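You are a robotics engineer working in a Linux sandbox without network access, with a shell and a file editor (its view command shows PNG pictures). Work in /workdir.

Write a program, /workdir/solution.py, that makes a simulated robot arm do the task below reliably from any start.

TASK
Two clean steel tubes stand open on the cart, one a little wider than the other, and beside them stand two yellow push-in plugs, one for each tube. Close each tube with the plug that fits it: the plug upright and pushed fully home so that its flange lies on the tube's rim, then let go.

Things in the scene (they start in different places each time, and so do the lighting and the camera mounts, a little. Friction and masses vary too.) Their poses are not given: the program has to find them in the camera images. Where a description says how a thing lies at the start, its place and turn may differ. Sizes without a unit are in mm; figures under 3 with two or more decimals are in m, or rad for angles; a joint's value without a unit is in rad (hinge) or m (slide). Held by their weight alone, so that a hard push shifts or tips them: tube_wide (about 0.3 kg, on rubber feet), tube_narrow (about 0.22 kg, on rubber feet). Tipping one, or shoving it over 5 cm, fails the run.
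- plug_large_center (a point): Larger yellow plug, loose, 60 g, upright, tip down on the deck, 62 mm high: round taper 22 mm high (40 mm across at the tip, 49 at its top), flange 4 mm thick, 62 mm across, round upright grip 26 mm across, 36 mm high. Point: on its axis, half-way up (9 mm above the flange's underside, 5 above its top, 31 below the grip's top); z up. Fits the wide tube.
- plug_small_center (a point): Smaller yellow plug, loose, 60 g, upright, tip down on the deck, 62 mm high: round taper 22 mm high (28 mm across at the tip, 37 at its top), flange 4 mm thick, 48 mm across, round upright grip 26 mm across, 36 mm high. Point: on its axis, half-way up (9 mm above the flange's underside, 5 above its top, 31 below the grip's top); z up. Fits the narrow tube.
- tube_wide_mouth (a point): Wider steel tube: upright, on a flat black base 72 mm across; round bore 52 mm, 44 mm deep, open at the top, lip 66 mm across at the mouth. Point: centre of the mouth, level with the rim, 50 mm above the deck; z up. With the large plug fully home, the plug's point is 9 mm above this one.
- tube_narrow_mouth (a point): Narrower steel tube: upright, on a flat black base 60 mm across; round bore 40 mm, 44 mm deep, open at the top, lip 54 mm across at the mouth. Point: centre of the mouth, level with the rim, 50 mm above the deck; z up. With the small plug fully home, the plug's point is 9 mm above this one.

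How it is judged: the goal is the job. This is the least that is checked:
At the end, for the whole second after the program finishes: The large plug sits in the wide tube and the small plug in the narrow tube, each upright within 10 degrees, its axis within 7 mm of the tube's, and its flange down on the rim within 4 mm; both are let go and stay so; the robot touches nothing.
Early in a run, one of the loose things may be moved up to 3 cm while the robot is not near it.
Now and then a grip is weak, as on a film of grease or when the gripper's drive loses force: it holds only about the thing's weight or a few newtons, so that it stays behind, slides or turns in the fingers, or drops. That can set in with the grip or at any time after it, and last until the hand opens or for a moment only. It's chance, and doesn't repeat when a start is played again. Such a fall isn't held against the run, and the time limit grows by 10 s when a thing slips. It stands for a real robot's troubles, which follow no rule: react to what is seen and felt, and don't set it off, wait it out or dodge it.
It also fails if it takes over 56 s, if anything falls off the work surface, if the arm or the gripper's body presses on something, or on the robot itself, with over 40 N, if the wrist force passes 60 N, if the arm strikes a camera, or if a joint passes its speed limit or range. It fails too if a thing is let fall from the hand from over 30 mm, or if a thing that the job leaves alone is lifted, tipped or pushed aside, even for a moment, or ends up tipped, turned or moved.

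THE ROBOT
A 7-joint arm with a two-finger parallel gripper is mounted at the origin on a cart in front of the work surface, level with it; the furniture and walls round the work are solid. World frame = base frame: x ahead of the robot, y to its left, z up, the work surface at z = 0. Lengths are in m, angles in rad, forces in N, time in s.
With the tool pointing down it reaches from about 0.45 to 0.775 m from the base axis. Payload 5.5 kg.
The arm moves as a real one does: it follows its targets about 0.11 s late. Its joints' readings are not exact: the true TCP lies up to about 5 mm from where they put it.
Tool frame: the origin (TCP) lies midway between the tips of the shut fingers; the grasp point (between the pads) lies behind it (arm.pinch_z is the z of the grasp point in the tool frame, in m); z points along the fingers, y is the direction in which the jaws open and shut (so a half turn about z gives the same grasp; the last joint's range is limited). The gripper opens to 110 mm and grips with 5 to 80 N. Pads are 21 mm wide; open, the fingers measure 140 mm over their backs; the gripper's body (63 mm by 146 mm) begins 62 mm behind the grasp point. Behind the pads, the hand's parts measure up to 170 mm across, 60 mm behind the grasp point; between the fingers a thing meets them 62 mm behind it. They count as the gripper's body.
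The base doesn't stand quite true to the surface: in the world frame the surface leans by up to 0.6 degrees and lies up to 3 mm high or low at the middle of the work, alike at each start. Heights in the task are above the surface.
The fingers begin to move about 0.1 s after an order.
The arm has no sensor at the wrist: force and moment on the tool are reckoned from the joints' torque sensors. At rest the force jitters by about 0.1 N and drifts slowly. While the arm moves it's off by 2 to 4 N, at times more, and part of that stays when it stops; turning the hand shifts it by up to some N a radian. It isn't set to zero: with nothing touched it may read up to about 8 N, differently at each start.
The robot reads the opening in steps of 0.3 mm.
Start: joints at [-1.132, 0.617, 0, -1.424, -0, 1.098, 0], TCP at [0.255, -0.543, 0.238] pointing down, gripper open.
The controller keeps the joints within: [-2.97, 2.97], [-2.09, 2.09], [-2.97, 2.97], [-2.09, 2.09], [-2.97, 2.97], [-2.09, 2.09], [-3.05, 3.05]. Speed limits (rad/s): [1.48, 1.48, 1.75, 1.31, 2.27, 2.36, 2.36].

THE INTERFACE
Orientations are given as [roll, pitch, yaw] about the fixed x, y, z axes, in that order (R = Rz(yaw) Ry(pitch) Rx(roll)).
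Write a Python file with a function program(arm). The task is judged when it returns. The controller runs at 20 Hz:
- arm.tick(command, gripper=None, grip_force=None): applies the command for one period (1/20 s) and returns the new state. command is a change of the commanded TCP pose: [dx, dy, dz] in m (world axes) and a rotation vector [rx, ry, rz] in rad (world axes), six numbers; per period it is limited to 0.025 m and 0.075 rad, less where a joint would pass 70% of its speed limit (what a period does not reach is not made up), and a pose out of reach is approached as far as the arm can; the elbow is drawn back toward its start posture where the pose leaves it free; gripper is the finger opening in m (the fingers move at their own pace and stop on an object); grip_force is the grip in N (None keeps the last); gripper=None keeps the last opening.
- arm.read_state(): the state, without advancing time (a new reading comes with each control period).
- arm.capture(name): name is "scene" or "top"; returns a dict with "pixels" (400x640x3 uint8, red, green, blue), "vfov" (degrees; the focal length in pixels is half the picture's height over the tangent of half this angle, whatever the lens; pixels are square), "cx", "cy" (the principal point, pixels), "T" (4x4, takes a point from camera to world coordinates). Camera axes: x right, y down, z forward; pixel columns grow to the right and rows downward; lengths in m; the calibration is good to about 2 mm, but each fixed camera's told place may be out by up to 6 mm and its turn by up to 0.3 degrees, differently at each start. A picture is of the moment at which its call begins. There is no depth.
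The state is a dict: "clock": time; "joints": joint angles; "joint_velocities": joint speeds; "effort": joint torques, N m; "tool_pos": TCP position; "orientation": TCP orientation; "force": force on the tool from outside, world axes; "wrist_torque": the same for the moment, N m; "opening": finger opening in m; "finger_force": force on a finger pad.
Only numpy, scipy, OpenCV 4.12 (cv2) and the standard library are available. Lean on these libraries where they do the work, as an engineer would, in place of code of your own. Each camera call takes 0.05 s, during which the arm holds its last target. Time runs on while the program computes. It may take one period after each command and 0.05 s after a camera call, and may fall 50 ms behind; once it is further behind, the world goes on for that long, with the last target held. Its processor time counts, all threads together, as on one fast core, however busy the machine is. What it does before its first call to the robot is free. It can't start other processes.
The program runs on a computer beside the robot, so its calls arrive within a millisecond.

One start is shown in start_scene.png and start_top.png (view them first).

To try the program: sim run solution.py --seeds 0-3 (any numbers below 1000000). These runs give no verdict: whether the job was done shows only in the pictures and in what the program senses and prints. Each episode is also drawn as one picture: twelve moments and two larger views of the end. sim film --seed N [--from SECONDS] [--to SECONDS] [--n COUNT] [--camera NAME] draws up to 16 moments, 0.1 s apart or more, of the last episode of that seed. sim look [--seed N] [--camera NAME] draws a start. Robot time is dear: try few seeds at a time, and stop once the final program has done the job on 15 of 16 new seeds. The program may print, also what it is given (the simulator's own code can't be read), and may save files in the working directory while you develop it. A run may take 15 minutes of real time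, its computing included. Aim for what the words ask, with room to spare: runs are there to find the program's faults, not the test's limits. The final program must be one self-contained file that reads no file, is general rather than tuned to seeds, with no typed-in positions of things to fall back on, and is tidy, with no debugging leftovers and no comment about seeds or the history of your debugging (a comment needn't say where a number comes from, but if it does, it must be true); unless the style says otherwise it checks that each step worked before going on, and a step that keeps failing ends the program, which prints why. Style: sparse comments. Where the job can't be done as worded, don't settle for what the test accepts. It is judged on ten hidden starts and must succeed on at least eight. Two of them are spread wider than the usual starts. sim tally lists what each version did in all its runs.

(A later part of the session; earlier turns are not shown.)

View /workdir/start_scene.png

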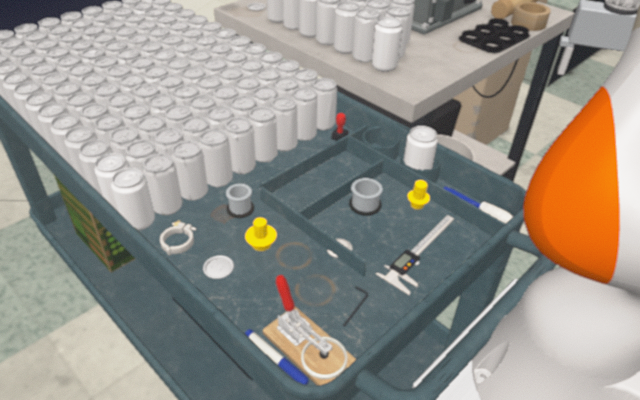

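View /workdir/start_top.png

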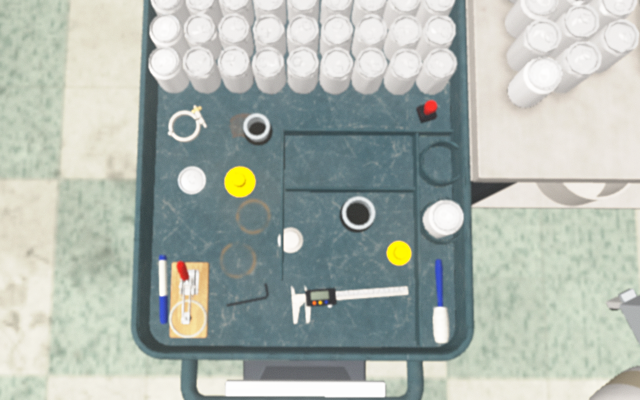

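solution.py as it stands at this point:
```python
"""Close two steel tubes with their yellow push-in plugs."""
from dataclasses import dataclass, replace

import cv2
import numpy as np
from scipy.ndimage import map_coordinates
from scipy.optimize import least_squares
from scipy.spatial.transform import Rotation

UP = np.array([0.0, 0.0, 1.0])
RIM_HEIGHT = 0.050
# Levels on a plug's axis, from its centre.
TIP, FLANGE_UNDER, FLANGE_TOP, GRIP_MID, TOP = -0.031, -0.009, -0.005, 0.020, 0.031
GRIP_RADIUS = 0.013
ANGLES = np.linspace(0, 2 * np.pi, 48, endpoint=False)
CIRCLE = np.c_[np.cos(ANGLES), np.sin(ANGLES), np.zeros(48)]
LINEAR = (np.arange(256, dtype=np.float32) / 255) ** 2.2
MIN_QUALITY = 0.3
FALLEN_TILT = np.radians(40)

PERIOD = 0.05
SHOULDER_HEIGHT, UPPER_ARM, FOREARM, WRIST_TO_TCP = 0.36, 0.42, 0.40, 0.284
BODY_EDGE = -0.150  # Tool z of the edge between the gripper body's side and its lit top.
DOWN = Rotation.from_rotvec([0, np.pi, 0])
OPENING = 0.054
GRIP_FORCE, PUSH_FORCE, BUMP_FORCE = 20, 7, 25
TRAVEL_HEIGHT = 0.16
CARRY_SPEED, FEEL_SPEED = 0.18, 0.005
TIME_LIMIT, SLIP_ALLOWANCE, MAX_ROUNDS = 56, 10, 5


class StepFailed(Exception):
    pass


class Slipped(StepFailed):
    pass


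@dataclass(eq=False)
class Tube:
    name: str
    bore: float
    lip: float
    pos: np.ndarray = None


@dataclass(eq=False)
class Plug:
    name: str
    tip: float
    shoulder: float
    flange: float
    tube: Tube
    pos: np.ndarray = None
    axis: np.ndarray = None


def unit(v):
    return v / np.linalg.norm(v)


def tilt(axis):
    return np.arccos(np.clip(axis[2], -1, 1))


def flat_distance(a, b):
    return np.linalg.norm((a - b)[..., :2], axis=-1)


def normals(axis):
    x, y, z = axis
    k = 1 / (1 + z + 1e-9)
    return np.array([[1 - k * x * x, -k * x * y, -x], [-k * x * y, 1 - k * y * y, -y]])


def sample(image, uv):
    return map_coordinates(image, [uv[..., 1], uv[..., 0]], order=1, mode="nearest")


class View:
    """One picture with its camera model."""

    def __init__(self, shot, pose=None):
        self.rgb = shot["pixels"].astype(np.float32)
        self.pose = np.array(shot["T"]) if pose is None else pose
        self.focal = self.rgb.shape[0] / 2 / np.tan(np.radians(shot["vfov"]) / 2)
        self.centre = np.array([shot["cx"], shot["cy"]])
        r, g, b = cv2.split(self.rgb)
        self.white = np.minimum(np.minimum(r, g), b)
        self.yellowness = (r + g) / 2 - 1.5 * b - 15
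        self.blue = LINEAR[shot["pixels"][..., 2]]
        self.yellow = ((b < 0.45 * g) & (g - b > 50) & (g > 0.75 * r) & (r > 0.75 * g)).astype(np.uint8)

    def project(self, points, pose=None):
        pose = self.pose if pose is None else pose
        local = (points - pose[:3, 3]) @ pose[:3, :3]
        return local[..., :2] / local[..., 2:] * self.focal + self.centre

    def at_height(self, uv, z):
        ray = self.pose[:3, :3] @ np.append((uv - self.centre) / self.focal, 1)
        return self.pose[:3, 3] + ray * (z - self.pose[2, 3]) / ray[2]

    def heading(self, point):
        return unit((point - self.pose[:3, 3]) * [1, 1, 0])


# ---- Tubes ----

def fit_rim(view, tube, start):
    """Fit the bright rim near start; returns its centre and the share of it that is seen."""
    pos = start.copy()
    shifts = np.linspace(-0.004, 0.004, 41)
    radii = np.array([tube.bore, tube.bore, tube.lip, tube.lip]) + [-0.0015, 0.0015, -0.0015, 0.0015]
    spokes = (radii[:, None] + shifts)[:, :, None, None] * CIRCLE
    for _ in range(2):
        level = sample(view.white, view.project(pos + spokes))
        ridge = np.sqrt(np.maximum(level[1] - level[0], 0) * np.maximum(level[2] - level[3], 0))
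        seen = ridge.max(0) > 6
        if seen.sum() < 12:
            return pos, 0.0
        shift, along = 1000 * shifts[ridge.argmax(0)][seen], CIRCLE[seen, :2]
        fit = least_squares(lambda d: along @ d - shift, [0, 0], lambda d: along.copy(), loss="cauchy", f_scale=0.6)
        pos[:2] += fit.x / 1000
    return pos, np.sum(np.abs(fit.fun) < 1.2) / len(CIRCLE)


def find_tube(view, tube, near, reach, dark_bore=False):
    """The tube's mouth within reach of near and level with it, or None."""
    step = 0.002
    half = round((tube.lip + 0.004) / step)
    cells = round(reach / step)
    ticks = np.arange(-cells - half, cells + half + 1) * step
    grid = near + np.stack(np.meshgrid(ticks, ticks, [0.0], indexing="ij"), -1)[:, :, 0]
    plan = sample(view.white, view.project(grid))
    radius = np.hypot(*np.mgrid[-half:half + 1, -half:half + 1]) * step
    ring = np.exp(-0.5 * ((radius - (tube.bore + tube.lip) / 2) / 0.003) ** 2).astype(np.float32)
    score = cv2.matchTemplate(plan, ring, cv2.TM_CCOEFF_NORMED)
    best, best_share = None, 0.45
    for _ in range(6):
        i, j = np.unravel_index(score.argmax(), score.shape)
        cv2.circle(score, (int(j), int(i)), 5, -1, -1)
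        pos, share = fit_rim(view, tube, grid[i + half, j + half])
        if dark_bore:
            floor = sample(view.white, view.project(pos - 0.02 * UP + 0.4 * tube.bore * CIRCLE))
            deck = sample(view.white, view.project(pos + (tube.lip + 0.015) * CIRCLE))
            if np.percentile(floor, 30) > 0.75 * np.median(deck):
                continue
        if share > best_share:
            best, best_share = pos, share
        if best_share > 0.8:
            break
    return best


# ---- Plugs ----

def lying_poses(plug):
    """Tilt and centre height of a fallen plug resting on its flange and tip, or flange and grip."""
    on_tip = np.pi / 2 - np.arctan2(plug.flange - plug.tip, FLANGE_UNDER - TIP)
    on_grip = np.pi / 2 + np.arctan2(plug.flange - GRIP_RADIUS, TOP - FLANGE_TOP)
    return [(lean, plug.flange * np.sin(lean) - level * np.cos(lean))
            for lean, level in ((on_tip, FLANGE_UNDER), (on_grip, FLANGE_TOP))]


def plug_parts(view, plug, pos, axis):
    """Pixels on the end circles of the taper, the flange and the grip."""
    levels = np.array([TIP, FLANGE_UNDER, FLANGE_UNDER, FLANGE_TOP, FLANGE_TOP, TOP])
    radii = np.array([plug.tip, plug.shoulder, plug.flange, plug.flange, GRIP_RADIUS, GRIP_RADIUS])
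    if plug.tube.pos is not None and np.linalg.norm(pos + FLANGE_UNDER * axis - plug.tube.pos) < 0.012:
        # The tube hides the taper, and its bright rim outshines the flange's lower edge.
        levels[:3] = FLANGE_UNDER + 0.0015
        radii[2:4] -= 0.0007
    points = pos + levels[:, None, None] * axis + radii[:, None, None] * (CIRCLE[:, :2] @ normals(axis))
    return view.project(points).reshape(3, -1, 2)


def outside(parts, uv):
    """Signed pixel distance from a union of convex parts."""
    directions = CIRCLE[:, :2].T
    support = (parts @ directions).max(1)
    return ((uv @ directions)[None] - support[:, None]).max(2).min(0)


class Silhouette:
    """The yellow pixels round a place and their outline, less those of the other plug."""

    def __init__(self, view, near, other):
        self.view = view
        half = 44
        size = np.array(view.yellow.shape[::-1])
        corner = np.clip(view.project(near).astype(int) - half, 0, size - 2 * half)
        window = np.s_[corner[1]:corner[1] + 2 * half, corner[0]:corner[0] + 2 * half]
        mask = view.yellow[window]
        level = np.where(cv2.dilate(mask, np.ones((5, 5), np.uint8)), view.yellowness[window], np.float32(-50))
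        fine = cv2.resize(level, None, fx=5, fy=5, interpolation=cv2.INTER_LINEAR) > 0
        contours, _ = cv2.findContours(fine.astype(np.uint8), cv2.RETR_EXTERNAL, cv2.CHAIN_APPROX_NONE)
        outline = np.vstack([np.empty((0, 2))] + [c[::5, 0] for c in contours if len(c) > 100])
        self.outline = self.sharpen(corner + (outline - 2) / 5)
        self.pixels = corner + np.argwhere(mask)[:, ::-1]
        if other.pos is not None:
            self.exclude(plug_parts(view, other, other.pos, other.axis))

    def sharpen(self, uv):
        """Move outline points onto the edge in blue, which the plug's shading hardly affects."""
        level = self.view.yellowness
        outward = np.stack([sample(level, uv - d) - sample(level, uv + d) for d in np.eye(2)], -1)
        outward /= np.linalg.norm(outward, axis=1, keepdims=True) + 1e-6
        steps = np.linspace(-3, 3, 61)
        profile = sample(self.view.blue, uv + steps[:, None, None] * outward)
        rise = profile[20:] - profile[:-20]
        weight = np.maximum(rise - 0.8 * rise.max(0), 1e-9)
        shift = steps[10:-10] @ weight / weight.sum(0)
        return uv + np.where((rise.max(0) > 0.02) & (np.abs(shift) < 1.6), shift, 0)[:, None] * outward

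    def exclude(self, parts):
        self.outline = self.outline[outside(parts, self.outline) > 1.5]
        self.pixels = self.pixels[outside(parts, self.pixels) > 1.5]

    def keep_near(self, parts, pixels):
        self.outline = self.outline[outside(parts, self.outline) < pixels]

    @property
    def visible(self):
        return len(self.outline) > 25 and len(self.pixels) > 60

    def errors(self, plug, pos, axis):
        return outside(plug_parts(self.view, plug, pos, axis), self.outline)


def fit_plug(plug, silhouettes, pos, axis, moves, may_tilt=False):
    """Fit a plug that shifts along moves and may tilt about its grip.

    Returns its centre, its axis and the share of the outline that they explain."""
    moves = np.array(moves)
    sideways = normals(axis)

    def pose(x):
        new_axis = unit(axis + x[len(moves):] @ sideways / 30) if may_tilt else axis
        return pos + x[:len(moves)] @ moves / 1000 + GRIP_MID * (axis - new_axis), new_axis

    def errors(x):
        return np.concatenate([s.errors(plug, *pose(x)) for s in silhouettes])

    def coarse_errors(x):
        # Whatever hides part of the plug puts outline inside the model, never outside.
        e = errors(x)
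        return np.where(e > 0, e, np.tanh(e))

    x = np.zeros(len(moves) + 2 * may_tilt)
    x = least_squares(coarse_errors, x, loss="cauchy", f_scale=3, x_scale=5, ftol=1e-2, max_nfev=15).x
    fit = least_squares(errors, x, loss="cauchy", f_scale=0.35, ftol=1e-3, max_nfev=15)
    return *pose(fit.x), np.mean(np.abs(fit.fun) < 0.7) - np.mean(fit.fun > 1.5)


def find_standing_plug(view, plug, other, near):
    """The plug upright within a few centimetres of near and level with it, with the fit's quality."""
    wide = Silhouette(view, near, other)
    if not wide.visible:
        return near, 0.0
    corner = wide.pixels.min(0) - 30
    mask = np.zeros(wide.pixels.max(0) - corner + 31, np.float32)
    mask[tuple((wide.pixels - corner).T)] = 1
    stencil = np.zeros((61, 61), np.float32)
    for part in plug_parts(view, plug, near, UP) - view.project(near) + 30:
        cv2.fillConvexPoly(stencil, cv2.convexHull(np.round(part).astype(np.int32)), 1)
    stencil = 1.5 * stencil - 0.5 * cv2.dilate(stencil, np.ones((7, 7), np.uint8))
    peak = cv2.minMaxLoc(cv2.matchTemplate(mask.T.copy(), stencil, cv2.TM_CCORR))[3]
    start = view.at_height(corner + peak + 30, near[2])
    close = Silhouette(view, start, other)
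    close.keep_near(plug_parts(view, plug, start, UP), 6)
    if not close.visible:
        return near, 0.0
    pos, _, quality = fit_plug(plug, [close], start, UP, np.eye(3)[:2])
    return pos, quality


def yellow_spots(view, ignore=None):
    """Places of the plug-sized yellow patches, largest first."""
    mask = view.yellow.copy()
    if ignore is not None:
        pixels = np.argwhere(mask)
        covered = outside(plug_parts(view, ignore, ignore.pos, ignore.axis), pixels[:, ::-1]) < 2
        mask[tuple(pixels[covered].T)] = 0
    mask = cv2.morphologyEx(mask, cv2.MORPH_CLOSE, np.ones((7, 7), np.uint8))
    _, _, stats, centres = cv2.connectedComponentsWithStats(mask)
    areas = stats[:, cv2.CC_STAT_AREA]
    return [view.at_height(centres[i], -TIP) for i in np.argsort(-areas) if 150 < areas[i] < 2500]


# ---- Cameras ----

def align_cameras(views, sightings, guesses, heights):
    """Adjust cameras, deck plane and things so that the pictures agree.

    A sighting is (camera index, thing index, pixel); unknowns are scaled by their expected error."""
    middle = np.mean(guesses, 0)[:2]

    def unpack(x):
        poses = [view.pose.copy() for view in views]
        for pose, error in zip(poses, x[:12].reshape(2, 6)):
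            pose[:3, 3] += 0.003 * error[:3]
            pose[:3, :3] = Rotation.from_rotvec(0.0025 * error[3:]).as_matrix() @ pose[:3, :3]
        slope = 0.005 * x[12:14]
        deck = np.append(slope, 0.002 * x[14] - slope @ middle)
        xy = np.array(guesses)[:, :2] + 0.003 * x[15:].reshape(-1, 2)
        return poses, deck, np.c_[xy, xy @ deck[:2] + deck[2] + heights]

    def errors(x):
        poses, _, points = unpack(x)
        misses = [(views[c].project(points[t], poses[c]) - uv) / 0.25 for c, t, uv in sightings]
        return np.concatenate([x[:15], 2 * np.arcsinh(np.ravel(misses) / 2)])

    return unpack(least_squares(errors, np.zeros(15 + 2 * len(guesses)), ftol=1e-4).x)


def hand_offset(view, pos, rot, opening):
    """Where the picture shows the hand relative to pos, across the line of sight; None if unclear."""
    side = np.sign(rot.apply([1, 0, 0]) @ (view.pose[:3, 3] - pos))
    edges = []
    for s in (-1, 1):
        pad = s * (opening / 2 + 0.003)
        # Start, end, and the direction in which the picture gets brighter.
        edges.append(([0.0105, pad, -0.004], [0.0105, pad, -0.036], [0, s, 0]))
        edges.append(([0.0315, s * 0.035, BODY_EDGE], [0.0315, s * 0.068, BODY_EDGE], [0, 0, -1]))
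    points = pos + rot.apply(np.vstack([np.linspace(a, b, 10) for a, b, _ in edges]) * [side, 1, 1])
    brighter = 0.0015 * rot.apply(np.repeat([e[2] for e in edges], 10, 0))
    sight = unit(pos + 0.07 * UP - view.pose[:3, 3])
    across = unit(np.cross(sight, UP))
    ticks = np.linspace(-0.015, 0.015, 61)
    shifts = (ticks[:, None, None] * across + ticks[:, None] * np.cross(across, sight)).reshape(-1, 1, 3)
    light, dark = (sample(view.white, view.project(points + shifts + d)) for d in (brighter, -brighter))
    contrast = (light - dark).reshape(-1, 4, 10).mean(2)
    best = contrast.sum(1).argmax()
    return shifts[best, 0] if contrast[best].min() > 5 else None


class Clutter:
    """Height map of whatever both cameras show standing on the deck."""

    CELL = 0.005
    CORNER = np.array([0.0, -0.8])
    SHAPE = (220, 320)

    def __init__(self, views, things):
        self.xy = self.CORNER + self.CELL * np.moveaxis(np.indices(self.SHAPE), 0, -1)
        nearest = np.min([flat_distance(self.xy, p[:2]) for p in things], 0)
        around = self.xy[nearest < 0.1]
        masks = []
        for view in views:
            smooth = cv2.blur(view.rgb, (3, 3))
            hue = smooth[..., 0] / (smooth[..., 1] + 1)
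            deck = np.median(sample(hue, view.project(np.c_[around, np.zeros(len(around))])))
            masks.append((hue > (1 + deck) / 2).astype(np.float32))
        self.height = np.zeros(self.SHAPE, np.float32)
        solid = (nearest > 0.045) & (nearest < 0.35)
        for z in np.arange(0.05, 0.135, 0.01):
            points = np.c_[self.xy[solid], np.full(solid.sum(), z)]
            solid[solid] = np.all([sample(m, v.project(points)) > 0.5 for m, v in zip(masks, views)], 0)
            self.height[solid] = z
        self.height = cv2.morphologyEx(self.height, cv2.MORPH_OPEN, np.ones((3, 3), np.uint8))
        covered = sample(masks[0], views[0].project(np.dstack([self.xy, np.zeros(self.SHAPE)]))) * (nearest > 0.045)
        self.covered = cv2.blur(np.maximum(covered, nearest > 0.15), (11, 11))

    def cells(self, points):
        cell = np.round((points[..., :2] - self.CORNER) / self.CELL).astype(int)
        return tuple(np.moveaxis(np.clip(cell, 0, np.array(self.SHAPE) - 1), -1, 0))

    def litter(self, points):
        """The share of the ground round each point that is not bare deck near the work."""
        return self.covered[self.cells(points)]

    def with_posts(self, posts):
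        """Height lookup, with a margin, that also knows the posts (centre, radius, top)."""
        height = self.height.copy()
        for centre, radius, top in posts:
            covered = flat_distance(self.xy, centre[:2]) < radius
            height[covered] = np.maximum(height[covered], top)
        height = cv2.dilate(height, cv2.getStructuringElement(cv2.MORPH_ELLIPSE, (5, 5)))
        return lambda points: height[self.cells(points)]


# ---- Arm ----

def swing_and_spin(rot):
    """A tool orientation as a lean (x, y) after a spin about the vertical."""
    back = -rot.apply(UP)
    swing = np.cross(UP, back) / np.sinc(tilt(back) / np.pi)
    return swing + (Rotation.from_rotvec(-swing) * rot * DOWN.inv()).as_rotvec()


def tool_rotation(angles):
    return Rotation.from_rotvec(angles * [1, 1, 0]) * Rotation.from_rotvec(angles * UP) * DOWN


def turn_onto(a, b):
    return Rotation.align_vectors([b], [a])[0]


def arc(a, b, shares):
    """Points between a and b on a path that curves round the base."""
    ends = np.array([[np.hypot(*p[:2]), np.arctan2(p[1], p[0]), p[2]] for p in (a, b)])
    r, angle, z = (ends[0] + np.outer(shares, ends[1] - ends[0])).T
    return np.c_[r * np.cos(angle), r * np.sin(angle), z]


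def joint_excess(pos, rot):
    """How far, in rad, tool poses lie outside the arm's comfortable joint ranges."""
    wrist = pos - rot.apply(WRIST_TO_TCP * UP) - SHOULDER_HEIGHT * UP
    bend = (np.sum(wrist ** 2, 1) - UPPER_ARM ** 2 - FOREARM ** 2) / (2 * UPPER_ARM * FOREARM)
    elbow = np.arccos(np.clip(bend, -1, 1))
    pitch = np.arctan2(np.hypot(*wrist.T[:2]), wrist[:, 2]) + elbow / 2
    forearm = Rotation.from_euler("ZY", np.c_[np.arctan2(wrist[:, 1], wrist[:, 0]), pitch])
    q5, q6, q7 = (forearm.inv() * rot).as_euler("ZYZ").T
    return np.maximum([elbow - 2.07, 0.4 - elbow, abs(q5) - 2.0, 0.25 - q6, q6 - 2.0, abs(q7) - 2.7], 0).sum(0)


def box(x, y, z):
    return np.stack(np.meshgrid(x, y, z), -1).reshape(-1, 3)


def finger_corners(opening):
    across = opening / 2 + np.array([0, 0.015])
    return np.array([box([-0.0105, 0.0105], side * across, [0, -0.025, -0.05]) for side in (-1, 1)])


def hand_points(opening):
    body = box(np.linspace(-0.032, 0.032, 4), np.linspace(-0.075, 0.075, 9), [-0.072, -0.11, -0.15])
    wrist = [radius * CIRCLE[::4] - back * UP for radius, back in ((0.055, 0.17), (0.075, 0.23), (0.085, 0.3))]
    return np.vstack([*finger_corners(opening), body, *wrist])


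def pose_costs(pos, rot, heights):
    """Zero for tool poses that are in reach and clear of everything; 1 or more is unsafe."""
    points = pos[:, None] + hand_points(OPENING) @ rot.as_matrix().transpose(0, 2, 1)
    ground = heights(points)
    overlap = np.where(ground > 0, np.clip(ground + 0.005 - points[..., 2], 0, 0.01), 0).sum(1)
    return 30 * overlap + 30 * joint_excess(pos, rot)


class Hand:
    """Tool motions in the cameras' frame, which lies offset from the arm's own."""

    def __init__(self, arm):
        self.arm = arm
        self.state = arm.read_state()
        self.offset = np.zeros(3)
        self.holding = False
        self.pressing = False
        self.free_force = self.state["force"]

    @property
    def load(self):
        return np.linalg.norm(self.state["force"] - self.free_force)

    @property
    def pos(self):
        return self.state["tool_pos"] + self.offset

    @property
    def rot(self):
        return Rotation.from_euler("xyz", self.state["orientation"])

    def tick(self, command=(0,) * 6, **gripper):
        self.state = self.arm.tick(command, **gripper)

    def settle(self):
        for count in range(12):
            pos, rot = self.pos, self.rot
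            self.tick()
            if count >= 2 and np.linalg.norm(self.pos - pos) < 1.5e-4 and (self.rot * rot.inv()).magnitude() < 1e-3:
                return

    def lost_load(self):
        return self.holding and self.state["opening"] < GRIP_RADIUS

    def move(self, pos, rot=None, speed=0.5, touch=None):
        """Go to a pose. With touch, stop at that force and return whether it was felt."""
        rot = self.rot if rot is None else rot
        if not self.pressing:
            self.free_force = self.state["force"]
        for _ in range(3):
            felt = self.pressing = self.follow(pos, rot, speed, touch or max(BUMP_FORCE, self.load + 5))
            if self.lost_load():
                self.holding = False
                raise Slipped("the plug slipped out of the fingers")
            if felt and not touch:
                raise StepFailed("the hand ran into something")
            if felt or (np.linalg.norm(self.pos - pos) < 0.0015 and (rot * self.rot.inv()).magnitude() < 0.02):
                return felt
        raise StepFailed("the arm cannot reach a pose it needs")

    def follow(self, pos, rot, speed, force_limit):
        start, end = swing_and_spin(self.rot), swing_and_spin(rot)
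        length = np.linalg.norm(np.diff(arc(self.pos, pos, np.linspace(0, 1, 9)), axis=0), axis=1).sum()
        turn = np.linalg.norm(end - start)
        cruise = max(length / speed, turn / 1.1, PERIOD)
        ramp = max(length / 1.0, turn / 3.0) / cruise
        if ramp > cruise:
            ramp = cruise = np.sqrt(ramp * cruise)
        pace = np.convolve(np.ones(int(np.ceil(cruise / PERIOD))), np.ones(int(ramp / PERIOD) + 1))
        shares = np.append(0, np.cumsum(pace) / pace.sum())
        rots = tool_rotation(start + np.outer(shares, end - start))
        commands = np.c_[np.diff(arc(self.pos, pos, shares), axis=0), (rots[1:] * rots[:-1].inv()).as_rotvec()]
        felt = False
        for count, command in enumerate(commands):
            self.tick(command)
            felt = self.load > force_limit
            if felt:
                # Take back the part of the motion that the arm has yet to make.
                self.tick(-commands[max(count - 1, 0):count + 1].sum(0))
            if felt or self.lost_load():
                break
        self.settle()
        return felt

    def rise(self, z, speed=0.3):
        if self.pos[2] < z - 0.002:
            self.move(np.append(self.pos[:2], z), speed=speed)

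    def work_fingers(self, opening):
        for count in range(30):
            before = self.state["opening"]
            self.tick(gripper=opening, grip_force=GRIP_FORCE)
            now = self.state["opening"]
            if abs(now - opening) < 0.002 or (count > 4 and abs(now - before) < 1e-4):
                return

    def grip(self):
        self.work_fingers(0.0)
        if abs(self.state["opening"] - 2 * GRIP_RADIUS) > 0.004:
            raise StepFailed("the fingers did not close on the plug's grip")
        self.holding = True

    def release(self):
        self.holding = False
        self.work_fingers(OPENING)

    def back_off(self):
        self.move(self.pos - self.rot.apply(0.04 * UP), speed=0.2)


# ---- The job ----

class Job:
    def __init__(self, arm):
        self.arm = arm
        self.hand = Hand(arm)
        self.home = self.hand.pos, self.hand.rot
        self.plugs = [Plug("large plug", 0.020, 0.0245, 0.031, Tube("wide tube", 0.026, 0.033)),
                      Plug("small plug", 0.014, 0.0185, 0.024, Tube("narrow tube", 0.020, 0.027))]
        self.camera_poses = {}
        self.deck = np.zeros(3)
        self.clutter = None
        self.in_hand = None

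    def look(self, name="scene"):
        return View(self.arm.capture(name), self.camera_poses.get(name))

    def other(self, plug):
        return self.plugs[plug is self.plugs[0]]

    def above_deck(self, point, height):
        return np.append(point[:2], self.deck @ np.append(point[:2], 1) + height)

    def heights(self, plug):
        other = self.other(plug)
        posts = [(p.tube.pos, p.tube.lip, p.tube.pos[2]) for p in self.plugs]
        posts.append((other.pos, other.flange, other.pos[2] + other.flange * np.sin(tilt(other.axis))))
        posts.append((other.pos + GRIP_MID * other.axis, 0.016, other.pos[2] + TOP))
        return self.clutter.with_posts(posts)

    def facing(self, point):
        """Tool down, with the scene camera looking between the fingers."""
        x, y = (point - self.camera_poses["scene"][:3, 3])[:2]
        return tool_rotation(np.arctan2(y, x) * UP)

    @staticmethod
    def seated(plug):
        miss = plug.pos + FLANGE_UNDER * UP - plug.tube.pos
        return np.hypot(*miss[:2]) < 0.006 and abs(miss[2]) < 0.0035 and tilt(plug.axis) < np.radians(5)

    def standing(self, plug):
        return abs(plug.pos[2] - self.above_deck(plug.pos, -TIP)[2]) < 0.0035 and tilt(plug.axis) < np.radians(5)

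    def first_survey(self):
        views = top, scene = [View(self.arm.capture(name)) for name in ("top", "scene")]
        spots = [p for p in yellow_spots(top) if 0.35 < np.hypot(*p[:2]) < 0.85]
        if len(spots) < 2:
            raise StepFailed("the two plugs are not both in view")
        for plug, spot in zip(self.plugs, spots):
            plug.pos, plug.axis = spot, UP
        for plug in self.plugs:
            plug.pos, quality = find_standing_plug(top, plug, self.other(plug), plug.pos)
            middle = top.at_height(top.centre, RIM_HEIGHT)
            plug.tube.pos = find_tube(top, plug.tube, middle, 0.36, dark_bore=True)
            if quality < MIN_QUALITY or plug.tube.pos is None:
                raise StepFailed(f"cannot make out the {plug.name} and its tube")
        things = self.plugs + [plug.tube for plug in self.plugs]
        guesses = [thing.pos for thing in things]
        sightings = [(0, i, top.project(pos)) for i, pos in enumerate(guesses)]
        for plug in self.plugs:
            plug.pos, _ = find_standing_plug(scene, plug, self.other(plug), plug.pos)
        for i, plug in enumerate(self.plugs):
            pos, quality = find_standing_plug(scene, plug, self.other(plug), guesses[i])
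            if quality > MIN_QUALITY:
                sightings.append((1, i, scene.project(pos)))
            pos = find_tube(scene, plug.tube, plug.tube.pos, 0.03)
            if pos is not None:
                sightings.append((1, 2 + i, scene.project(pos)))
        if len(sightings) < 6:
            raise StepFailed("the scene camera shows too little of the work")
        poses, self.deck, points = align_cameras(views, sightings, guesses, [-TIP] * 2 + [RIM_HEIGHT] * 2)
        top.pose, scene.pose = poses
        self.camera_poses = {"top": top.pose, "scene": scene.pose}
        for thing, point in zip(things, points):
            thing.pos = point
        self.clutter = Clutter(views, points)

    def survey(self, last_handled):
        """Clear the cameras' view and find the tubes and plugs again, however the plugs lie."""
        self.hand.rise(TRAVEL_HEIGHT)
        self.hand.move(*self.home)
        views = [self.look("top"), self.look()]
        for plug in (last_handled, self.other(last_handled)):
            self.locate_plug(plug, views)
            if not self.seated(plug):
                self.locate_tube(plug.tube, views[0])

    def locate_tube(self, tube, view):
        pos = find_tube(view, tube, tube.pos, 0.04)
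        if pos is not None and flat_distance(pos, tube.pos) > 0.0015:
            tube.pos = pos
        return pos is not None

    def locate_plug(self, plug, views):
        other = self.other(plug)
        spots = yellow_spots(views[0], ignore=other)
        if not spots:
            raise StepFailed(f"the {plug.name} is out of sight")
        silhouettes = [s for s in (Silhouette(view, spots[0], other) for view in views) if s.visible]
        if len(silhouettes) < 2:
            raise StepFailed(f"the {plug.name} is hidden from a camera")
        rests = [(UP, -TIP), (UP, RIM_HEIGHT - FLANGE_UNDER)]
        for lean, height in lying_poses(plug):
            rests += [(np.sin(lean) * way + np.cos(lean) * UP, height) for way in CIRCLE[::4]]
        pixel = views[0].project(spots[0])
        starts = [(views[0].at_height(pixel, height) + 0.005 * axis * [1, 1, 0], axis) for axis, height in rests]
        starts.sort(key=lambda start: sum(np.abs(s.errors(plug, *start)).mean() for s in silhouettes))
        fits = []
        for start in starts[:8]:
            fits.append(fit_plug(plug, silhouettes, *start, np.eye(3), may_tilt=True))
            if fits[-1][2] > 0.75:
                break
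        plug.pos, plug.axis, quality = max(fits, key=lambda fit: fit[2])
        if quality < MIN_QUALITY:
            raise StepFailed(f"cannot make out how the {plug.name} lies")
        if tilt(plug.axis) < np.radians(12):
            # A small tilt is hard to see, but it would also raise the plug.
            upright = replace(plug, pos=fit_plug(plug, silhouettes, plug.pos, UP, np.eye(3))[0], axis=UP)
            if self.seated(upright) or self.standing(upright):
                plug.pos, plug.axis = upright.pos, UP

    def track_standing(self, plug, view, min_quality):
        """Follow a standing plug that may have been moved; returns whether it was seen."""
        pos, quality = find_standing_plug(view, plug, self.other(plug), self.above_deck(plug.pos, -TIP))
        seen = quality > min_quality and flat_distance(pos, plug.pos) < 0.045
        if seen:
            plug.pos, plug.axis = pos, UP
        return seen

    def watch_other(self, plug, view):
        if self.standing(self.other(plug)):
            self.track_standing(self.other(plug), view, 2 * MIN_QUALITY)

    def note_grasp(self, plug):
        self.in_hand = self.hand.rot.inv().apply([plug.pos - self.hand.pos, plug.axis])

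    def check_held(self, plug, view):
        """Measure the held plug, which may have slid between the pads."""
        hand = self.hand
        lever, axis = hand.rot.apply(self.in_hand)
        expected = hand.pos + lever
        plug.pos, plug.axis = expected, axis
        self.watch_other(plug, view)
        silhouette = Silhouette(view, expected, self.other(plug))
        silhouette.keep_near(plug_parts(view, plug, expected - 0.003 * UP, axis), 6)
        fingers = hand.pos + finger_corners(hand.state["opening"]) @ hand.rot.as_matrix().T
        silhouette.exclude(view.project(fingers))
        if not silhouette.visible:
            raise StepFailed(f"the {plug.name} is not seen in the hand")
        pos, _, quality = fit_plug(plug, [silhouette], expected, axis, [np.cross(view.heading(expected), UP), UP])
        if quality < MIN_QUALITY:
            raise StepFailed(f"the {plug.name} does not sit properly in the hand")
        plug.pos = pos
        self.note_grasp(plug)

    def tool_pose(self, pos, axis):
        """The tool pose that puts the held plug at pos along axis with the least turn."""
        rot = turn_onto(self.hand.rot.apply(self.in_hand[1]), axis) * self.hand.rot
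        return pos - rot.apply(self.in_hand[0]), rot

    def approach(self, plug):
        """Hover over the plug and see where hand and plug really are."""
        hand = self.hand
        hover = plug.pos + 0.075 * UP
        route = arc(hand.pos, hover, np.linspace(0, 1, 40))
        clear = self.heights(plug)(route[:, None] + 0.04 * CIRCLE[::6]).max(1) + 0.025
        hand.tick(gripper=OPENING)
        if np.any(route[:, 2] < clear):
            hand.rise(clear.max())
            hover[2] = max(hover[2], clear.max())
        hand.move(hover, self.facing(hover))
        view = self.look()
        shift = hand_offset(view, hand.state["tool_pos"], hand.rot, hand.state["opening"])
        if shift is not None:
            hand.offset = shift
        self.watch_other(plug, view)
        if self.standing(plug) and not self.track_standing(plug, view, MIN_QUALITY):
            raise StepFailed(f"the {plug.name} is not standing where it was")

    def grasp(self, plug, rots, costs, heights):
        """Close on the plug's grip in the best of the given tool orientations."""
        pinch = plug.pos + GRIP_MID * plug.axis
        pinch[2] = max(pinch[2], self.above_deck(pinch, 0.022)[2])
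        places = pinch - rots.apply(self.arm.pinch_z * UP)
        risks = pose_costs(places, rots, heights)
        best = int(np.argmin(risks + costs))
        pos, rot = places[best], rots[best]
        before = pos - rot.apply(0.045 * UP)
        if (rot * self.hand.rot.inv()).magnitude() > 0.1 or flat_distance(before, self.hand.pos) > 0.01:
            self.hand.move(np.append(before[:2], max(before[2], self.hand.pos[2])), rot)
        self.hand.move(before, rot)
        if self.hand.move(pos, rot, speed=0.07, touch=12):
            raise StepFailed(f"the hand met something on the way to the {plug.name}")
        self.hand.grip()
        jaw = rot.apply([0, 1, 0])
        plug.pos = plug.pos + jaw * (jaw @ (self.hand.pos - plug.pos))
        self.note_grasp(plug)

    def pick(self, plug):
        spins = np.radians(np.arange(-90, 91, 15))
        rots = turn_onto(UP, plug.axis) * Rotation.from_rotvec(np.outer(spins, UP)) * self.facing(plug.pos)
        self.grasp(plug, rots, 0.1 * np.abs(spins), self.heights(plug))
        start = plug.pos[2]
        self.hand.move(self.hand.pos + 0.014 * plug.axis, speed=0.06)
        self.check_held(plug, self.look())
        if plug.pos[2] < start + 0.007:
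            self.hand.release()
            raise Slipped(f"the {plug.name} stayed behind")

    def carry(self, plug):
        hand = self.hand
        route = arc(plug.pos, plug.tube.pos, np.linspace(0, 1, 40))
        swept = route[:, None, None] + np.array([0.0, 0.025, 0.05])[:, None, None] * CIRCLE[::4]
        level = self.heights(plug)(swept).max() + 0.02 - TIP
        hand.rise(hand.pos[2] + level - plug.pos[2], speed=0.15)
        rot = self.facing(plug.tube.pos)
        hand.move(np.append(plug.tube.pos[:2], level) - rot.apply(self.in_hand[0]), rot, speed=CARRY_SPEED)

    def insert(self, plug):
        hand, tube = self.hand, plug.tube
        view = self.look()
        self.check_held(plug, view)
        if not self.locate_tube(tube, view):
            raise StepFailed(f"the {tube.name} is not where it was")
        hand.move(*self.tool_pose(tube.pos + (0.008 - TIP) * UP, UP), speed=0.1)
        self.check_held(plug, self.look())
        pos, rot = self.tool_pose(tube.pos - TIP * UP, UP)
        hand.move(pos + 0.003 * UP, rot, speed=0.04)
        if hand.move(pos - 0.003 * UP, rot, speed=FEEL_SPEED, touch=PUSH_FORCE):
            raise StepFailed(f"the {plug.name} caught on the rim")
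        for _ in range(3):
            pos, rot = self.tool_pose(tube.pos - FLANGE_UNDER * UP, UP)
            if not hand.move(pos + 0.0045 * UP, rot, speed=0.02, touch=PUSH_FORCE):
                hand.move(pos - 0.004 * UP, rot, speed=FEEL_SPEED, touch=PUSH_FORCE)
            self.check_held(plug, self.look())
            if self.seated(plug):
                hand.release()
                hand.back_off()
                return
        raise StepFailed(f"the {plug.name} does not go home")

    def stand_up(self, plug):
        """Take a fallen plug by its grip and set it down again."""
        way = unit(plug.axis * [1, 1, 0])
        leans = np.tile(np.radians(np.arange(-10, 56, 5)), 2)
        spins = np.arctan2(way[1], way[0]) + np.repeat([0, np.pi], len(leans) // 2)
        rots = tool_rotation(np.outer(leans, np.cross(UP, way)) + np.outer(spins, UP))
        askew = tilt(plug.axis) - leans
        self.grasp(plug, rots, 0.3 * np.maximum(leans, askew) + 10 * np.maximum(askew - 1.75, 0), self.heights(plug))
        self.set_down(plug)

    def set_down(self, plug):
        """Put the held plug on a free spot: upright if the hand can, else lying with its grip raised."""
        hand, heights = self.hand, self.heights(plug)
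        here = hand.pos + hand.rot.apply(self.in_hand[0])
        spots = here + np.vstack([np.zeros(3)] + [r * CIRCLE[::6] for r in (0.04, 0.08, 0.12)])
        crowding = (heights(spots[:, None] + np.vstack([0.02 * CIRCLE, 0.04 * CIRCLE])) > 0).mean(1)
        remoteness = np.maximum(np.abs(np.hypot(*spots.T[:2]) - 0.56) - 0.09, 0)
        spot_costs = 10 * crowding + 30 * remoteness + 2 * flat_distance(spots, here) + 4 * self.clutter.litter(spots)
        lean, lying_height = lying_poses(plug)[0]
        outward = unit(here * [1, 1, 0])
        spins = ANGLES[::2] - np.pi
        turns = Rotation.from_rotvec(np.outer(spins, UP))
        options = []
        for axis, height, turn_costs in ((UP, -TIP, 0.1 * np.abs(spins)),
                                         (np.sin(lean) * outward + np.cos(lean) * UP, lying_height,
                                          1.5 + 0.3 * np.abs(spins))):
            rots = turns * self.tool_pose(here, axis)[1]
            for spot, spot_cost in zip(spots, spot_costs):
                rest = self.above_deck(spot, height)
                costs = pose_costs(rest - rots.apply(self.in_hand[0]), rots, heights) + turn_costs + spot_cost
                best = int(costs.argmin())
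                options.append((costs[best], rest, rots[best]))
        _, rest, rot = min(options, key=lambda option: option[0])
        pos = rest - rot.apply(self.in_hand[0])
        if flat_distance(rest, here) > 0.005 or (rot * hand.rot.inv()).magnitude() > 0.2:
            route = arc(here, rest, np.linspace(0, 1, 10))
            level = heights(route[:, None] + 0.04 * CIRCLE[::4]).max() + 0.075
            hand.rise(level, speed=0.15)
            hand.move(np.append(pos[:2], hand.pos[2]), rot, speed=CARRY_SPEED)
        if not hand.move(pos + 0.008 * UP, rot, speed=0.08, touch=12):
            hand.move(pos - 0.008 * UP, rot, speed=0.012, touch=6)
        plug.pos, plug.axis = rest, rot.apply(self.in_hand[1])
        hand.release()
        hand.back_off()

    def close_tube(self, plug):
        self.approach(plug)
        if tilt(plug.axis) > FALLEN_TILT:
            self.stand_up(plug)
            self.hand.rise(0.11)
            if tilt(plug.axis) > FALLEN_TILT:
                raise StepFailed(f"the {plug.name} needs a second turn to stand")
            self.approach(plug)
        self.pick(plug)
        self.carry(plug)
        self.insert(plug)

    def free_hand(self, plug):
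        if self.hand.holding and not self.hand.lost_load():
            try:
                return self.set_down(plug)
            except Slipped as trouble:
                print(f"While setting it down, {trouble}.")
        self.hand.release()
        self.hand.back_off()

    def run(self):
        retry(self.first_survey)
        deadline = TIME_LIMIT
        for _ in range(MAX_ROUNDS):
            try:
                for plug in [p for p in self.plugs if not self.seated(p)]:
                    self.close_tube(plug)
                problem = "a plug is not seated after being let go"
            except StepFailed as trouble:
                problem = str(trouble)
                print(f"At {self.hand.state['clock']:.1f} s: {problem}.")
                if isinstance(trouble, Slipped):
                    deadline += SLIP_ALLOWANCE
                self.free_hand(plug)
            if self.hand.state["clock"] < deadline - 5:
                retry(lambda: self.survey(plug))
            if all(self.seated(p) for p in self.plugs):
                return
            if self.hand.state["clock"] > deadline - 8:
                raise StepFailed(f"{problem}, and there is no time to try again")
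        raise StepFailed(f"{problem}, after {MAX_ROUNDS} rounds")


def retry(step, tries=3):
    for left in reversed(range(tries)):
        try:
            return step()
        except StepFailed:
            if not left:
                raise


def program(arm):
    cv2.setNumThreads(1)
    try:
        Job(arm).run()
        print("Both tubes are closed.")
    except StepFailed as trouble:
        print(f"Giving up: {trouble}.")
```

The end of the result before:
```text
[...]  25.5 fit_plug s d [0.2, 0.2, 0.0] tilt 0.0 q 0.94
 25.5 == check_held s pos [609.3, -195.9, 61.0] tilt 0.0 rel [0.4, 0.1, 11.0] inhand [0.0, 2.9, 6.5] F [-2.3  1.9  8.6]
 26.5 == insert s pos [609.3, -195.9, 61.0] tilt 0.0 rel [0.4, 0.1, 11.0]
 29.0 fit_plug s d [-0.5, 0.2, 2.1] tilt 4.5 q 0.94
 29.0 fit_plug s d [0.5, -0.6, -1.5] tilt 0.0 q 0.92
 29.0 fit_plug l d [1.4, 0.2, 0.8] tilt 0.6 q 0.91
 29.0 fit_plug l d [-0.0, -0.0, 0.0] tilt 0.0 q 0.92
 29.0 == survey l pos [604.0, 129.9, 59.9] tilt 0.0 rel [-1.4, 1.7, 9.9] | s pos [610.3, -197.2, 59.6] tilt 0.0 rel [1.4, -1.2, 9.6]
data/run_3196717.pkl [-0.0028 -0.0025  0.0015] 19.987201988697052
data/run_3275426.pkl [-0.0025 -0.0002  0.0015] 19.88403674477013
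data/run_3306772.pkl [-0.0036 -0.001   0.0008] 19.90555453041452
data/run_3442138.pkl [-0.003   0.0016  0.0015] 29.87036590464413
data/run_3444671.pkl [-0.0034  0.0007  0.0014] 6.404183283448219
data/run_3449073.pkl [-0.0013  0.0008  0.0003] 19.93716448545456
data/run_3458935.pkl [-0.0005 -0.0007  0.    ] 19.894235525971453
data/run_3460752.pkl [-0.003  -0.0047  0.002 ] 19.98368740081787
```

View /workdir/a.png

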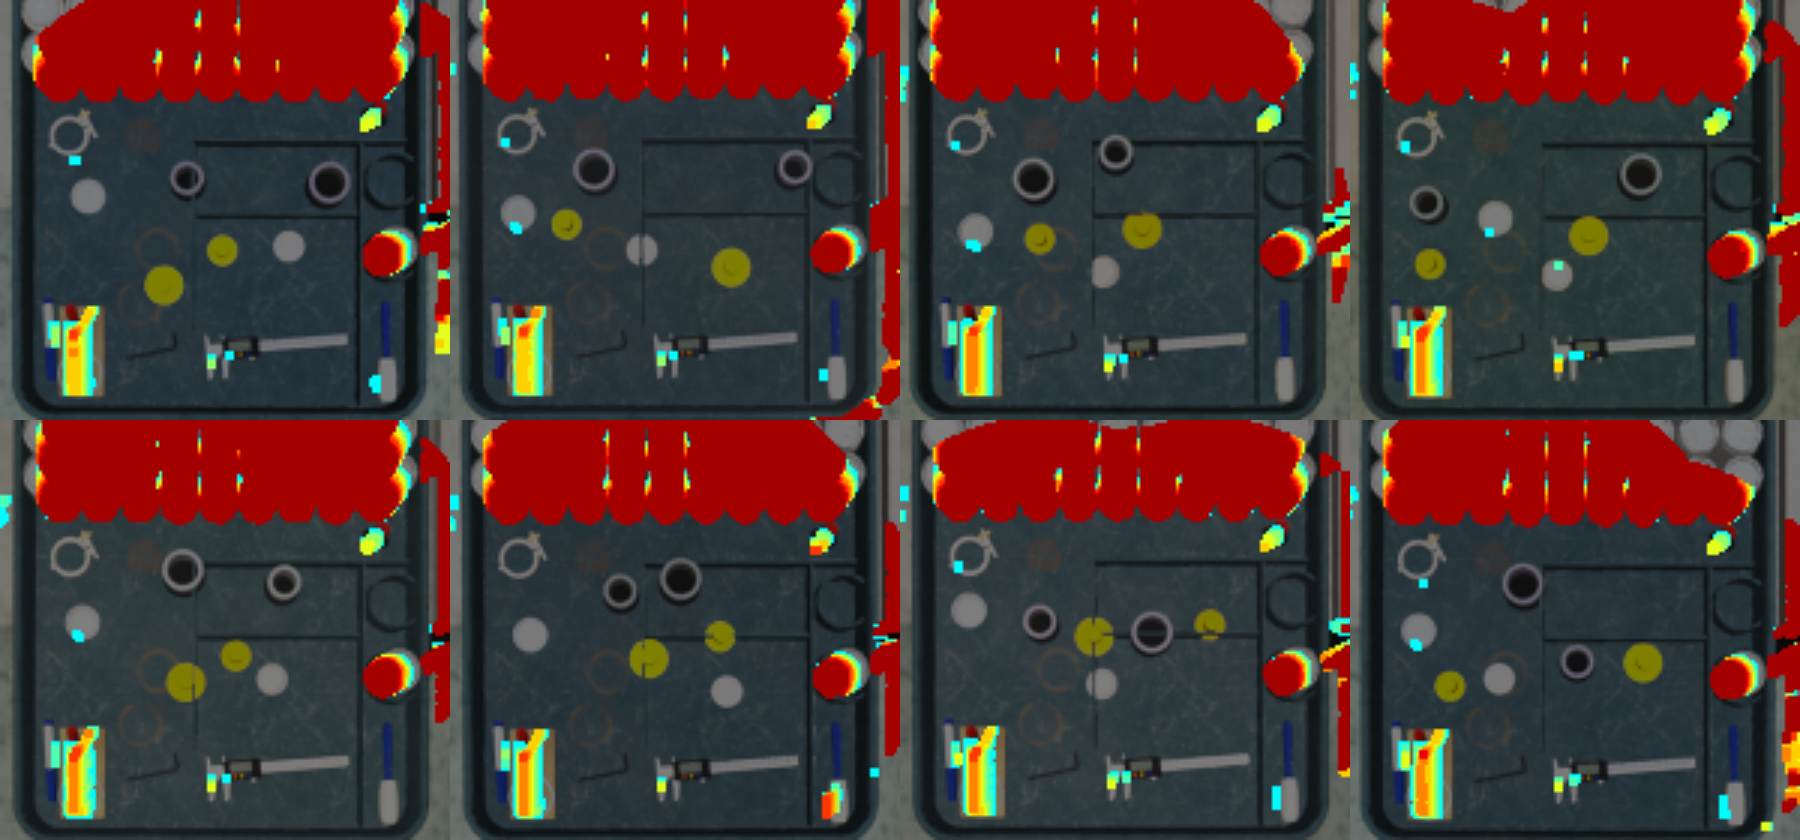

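```bash
cd /workdir; cat > reg.py <<'E'
import glob,re,numpy as np,ast
R=[]
for f in glob.glob('data/log_*'):
    L=open(f).read().splitlines()
    for w in 'ls':
        c=[[ast.literal_eval(x) for x in re.findall(r'\[[^\]]*,[^\]]*\]',l)] for l in L if 'check_held '+w in l]
        s=[l for l in L if '== survey' in l]
        if len(c)!=4 or not s: continue
        fin=[ast.literal_eval(x) for x in re.findall(r'\[[^\]]*,[^\]]*\]',s[-1])];p,rel=fin[:2] if w=='l' else fin[2:]
        h=np.array(p[:2])-[-50,590];h/=np.linalg.norm(h)
        R.append([c[0][2][2]-c[2][2][2],7.5-c[2][2][2],c[3][1][2]-9,h@rel[:2],h[0]*rel[1]-h[1]*rel[0]])
R=np.array(R);print(R.round(1));print(np.corrcoef(R.T).round(2));print(R.mean(0).round(2),R.std(0).round(2),abs(R).max(0).round(1))
E
python3 reg.py
cat > inj_tail.py <<'E'

_tick=_Arm.tick
def _t2(s,c,**k):
    st=s.log[-1]
    if not hasattr(s,'n'): s.n=0;s.d=0
    if .02<st['opening']<.027 and s.n==0:
        s.d+=np.hypot(c[0],c[1])
        if s.d>DROP_AT: s.n=1
    if 0<s.n<7:
        k['gripper']=.034 if s.n<5 else 0.0; s.n+=1
    return _tick(s,c,**k)
_Arm.tick=_t2
E
mkdir -p old; mv data/log_* old/; (cat solution.py dbg_tail.py inj_tail.py; echo DROP_AT=.05) > inj.py; sim run inj.py --seeds 8-10; grep -h '==' data/log_* | grep -v check_held| cut -c1-170
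```

```text
[[ 0.3  1.7  1.4  1.3  0.5]
 [-1.8 -0.5 -1.5 -1.5  0.4]
 [ 0.9  1.7  1.   0.1 -1.3]
 [-1.2 -0.8 -0.6 -0.2 -0.2]
 [ 0.6  0.9 -0.4 -0.7  1.1]
 [ 0.4  1.   0.4  1.2  1.1]
 [ 1.4  0.2 -0.4 -1.5  1.2]
 [ 0.3  0.2 -1.  -1.   0.3]
 [-1.3 -0.3 -2.1 -2.1  0.6]
 [ 1.2  1.   2.   1.8  0.3]
 [-0.7 -0.2 -0.9 -1.8  0.5]
 [ 1.7  1.6  0.6  0.4  0.4]]
[[ 1.    0.77  0.7   0.52  0.09]
 [ 0.77  1.    0.81  0.7  -0.13]
 [ 0.7   0.81  1.    0.91 -0.21]
 [ 0.52  0.7   0.91  1.   -0.13]
 [ 0.09 -0.13 -0.21 -0.13  1.  ]]
[ 0.15  0.54 -0.12 -0.34  0.42] [1.1  0.85 1.17 1.26 0.64] [1.8 1.7 2.1 2.1 1.3]
seed 8: ran (19.78 s, 0.08 s of it while the program computed)
  peaks (forces smoothed over 0.04 s; joint_speed as a share of its limit): {'wrist_N': 3.37, 'joint_speed': 0.58}
  printed:
    At 7.8 s: the plug slipped out of the fingers.
    At 17.1 s: the arm cannot reach a pose it needs.
    Giving up: the arm cannot reach a pose it needs.
    id 3198574
      3.0 hand_offset [0.7, -0.6, 1.1]
     11.7 == survey l pos [493.0, 85.8, 32.0] tilt 62.2 rel [-92.0, -11.2, -17.9] | s pos [461.2, -92.0, 32.0] tilt 0.0 rel [-156.9, 2.8, -18.5]
     14.5 hand_offset [1.0, -0.3, 1.2]
seed 9: ran (40.05 s, 0.2 s of it while the program computed)
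  peaks (forces smoothed over 0.04 s; joint_speed as a share of its limit): {'wrist_N': 11.35, 'joint_speed': 0.7}
  printed:
    At 7.2 s: the plug slipped out of the fingers.
    Both tubes are closed.
    id 3164880
      2.6 hand_offset [2.4, 2.5, -0.4]
     10.6 == survey l pos [525.3, -45.2, 35.8] tilt 26.3 rel [-16.1, 61.9, -13.5] | s pos [482.2, 195.9, 30.3] tilt 0.0 rel [-84.8, 58.6, -19.0]
     13.2 hand_offset [3.2, 3.2, -0.4]
     25.9 hand_offset [2.5, 3.1, 0.0]
     38.6 == survey l pos [542.4, -107.6, 58.8] tilt 0.0 rel [0.9, -0.5, 9.5] | s pos [567.4, 137.8, 58.2] tilt 0.0 rel [0.4, 0.5, 8.9]
seed 10: ran (39.28 s, 0.07 s of it while the program computed)
  peaks (forces smoothed over 0.04 s; joint_speed as a share of its limit): {'wrist_N': 11.8, 'joint_speed': 0.53}
  printed:
    At 6.4 s: the plug slipped out of the fingers.
    Both tubes are closed.
    id 3336361
      1.9 hand_offset [1.4, 2.4, -2.2]
      9.8 == survey l pos [442.7, -123.3, 31.3] tilt 0.0 rel [-118.6, -223.8, -18.4] | s pos [448.5, 160.5, 30.1] tilt 0.0 rel [-76.7, 309.4, -20.1]
     11.7 hand_offset [1.7, 2.8, -2.2]
     23.8 hand_offset [1.9, 3.6, -1.2]
     37.9 == survey l pos [561.1, 102.2, 59.5] tilt 0.0 rel [-0.2, 1.7, 9.7] | s pos [526.8, -149.7, 58.6] tilt 0.0 rel [1.7, -0.8, 8.3]
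seed 8 drawn, picture: /workdir/pics/film_18_8.png
seed 9 drawn, picture: /workdir/pics/film_18_9.png
seed 10 drawn, picture: /workdir/pics/film_18_10.png
3 run
  0.0 == first_survey l pos [474.5, 10.7, 30.3] tilt 0.0 rel [-80.2, 137.5, -19.0] | s pos [482.3, 195.8, 30.3] tilt 0.0 rel [-84.6, 58.5, -19.0]
  2.6 == approach l pos [474.5, 10.7, 30.3] tilt 0.0 rel [-80.3, 137.5, -19.0]
  4.8 == grasp l pos [474.5, 10.7, 30.3] tilt 0.0 rel [-80.3, 137.5, -19.0]
 10.6 == survey l pos [525.3, -45.2, 35.8] tilt 26.3 rel [-16.1, 61.9, -13.5] | s pos [482.2, 195.9, 30.3] tilt 0.0 rel [-84.8, 58.6, -19.0]
 13.2 == approach l pos [525.3, -45.2, 35.8] tilt 26.3 rel [-16.1, 61.9, -13.5]
 16.6 == grasp l pos [525.4, -45.2, 35.8] tilt 26.3 rel [-16.1, 61.9, -13.5]
 24.1 == insert l pos [541.8, -106.9, 59.5] tilt 0.0 rel [0.4, 0.2, 10.2]
 25.9 == approach s pos [482.3, 195.8, 30.3] tilt 0.0 rel [-84.7, 58.5, -19.0]
 27.9 == grasp s pos [482.3, 195.8, 30.3] tilt 0.0 rel [-84.7, 58.5, -19.0]
 35.5 == insert s pos [567.6, 137.9, 58.4] tilt 0.0 rel [0.6, 0.6, 9.1]
 38.6 == survey l pos [542.4, -107.6, 58.8] tilt 0.0 rel [0.9, -0.5, 9.5] | s pos [567.4, 137.8, 58.2] tilt 0.0 rel [0.4, 0.5, 8.9]
  0.0 == first_survey l pos [445.1, 157.4, 31.0] tilt 0.0 rel [-140.0, 60.3, -19.0] | s pos [461.3, -92.1, 31.6] tilt 0.0 rel [-156.8, 2.7, -18.8]
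  3.0 == approach l pos [461.6, 162.0, 31.0] tilt 0.0 rel [-123.4, 64.9, -19.0]
  5.4 == grasp l pos [461.6, 162.0, 31.0] tilt 0.0 rel [-123.4, 64.9, -19.0]
 11.7 == survey l pos [493.0, 85.8, 32.0] tilt 62.2 rel [-92.0, -11.2, -17.9] | s pos [461.2, -92.0, 32.0] tilt 0.0 rel [-156.9, 2.8, -18.5]
 14.5 == approach l pos [493.0, 85.8, 32.0] tilt 62.2 rel [-92.0, -11.2, -17.9]
 17.1 == grasp l pos [493.0, 85.8, 32.0] tilt 62.2 rel [-92.0, -11.2, -17.9]
  0.0 == first_survey l pos [414.6, -157.1, 31.3] tilt 0.0 rel [-146.7, -257.6, -18.4] | s pos [448.4, 160.5, 30.7] tilt 0.0 rel [-90.5, 319.5, -19.6]
  1.9 == approach l pos [414.9, -157.6, 31.3] tilt 0.0 rel [-146.4, -258.1, -18.4]
  4.0 == grasp l pos [414.9, -157.6, 31.3] tilt 0.0 rel [-146.4, -258.1, -18.4]
  9.8 == survey l pos [442.7, -123.3, 31.3] tilt 0.0 rel [-118.6, -223.8, -18.4] | s pos [448.5, 160.5, 30.1] tilt 0.0 rel [-76.7, 309.4, -20.1]
 11.7 == approach l pos [443.0, -123.7, 31.3] tilt 0.0 rel [-118.3, -224.2, -18.5]
 13.8 == grasp l pos [443.0, -123.7, 31.3] tilt 0.0 rel [-118.3, -224.2, -18.5]
 22.4 == insert l pos [561.8, 100.9, 58.4] tilt 0.0 rel [0.5, 0.4, 8.6]
 23.8 == approach s pos [448.2, 160.8, 30.7] tilt 0.0 rel [-77.0, 309.7, -19.6]
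 25.7 == grasp s pos [448.2, 160.8, 30.7] tilt 0.0 rel [-77.0, 309.7, -19.6]
 35.4 == insert s pos [525.5, -148.8, 60.2] tilt 0.0 rel [0.4, 0.1, 9.9]
 37.9 == survey l pos [561.1, 102.2, 59.5] tilt 0.0 rel [-0.2, 1.7, 9.7] | s pos [526.8, -149.7, 58.6] tilt 0.0 rel [1.7, -0.8, 8.3]
```

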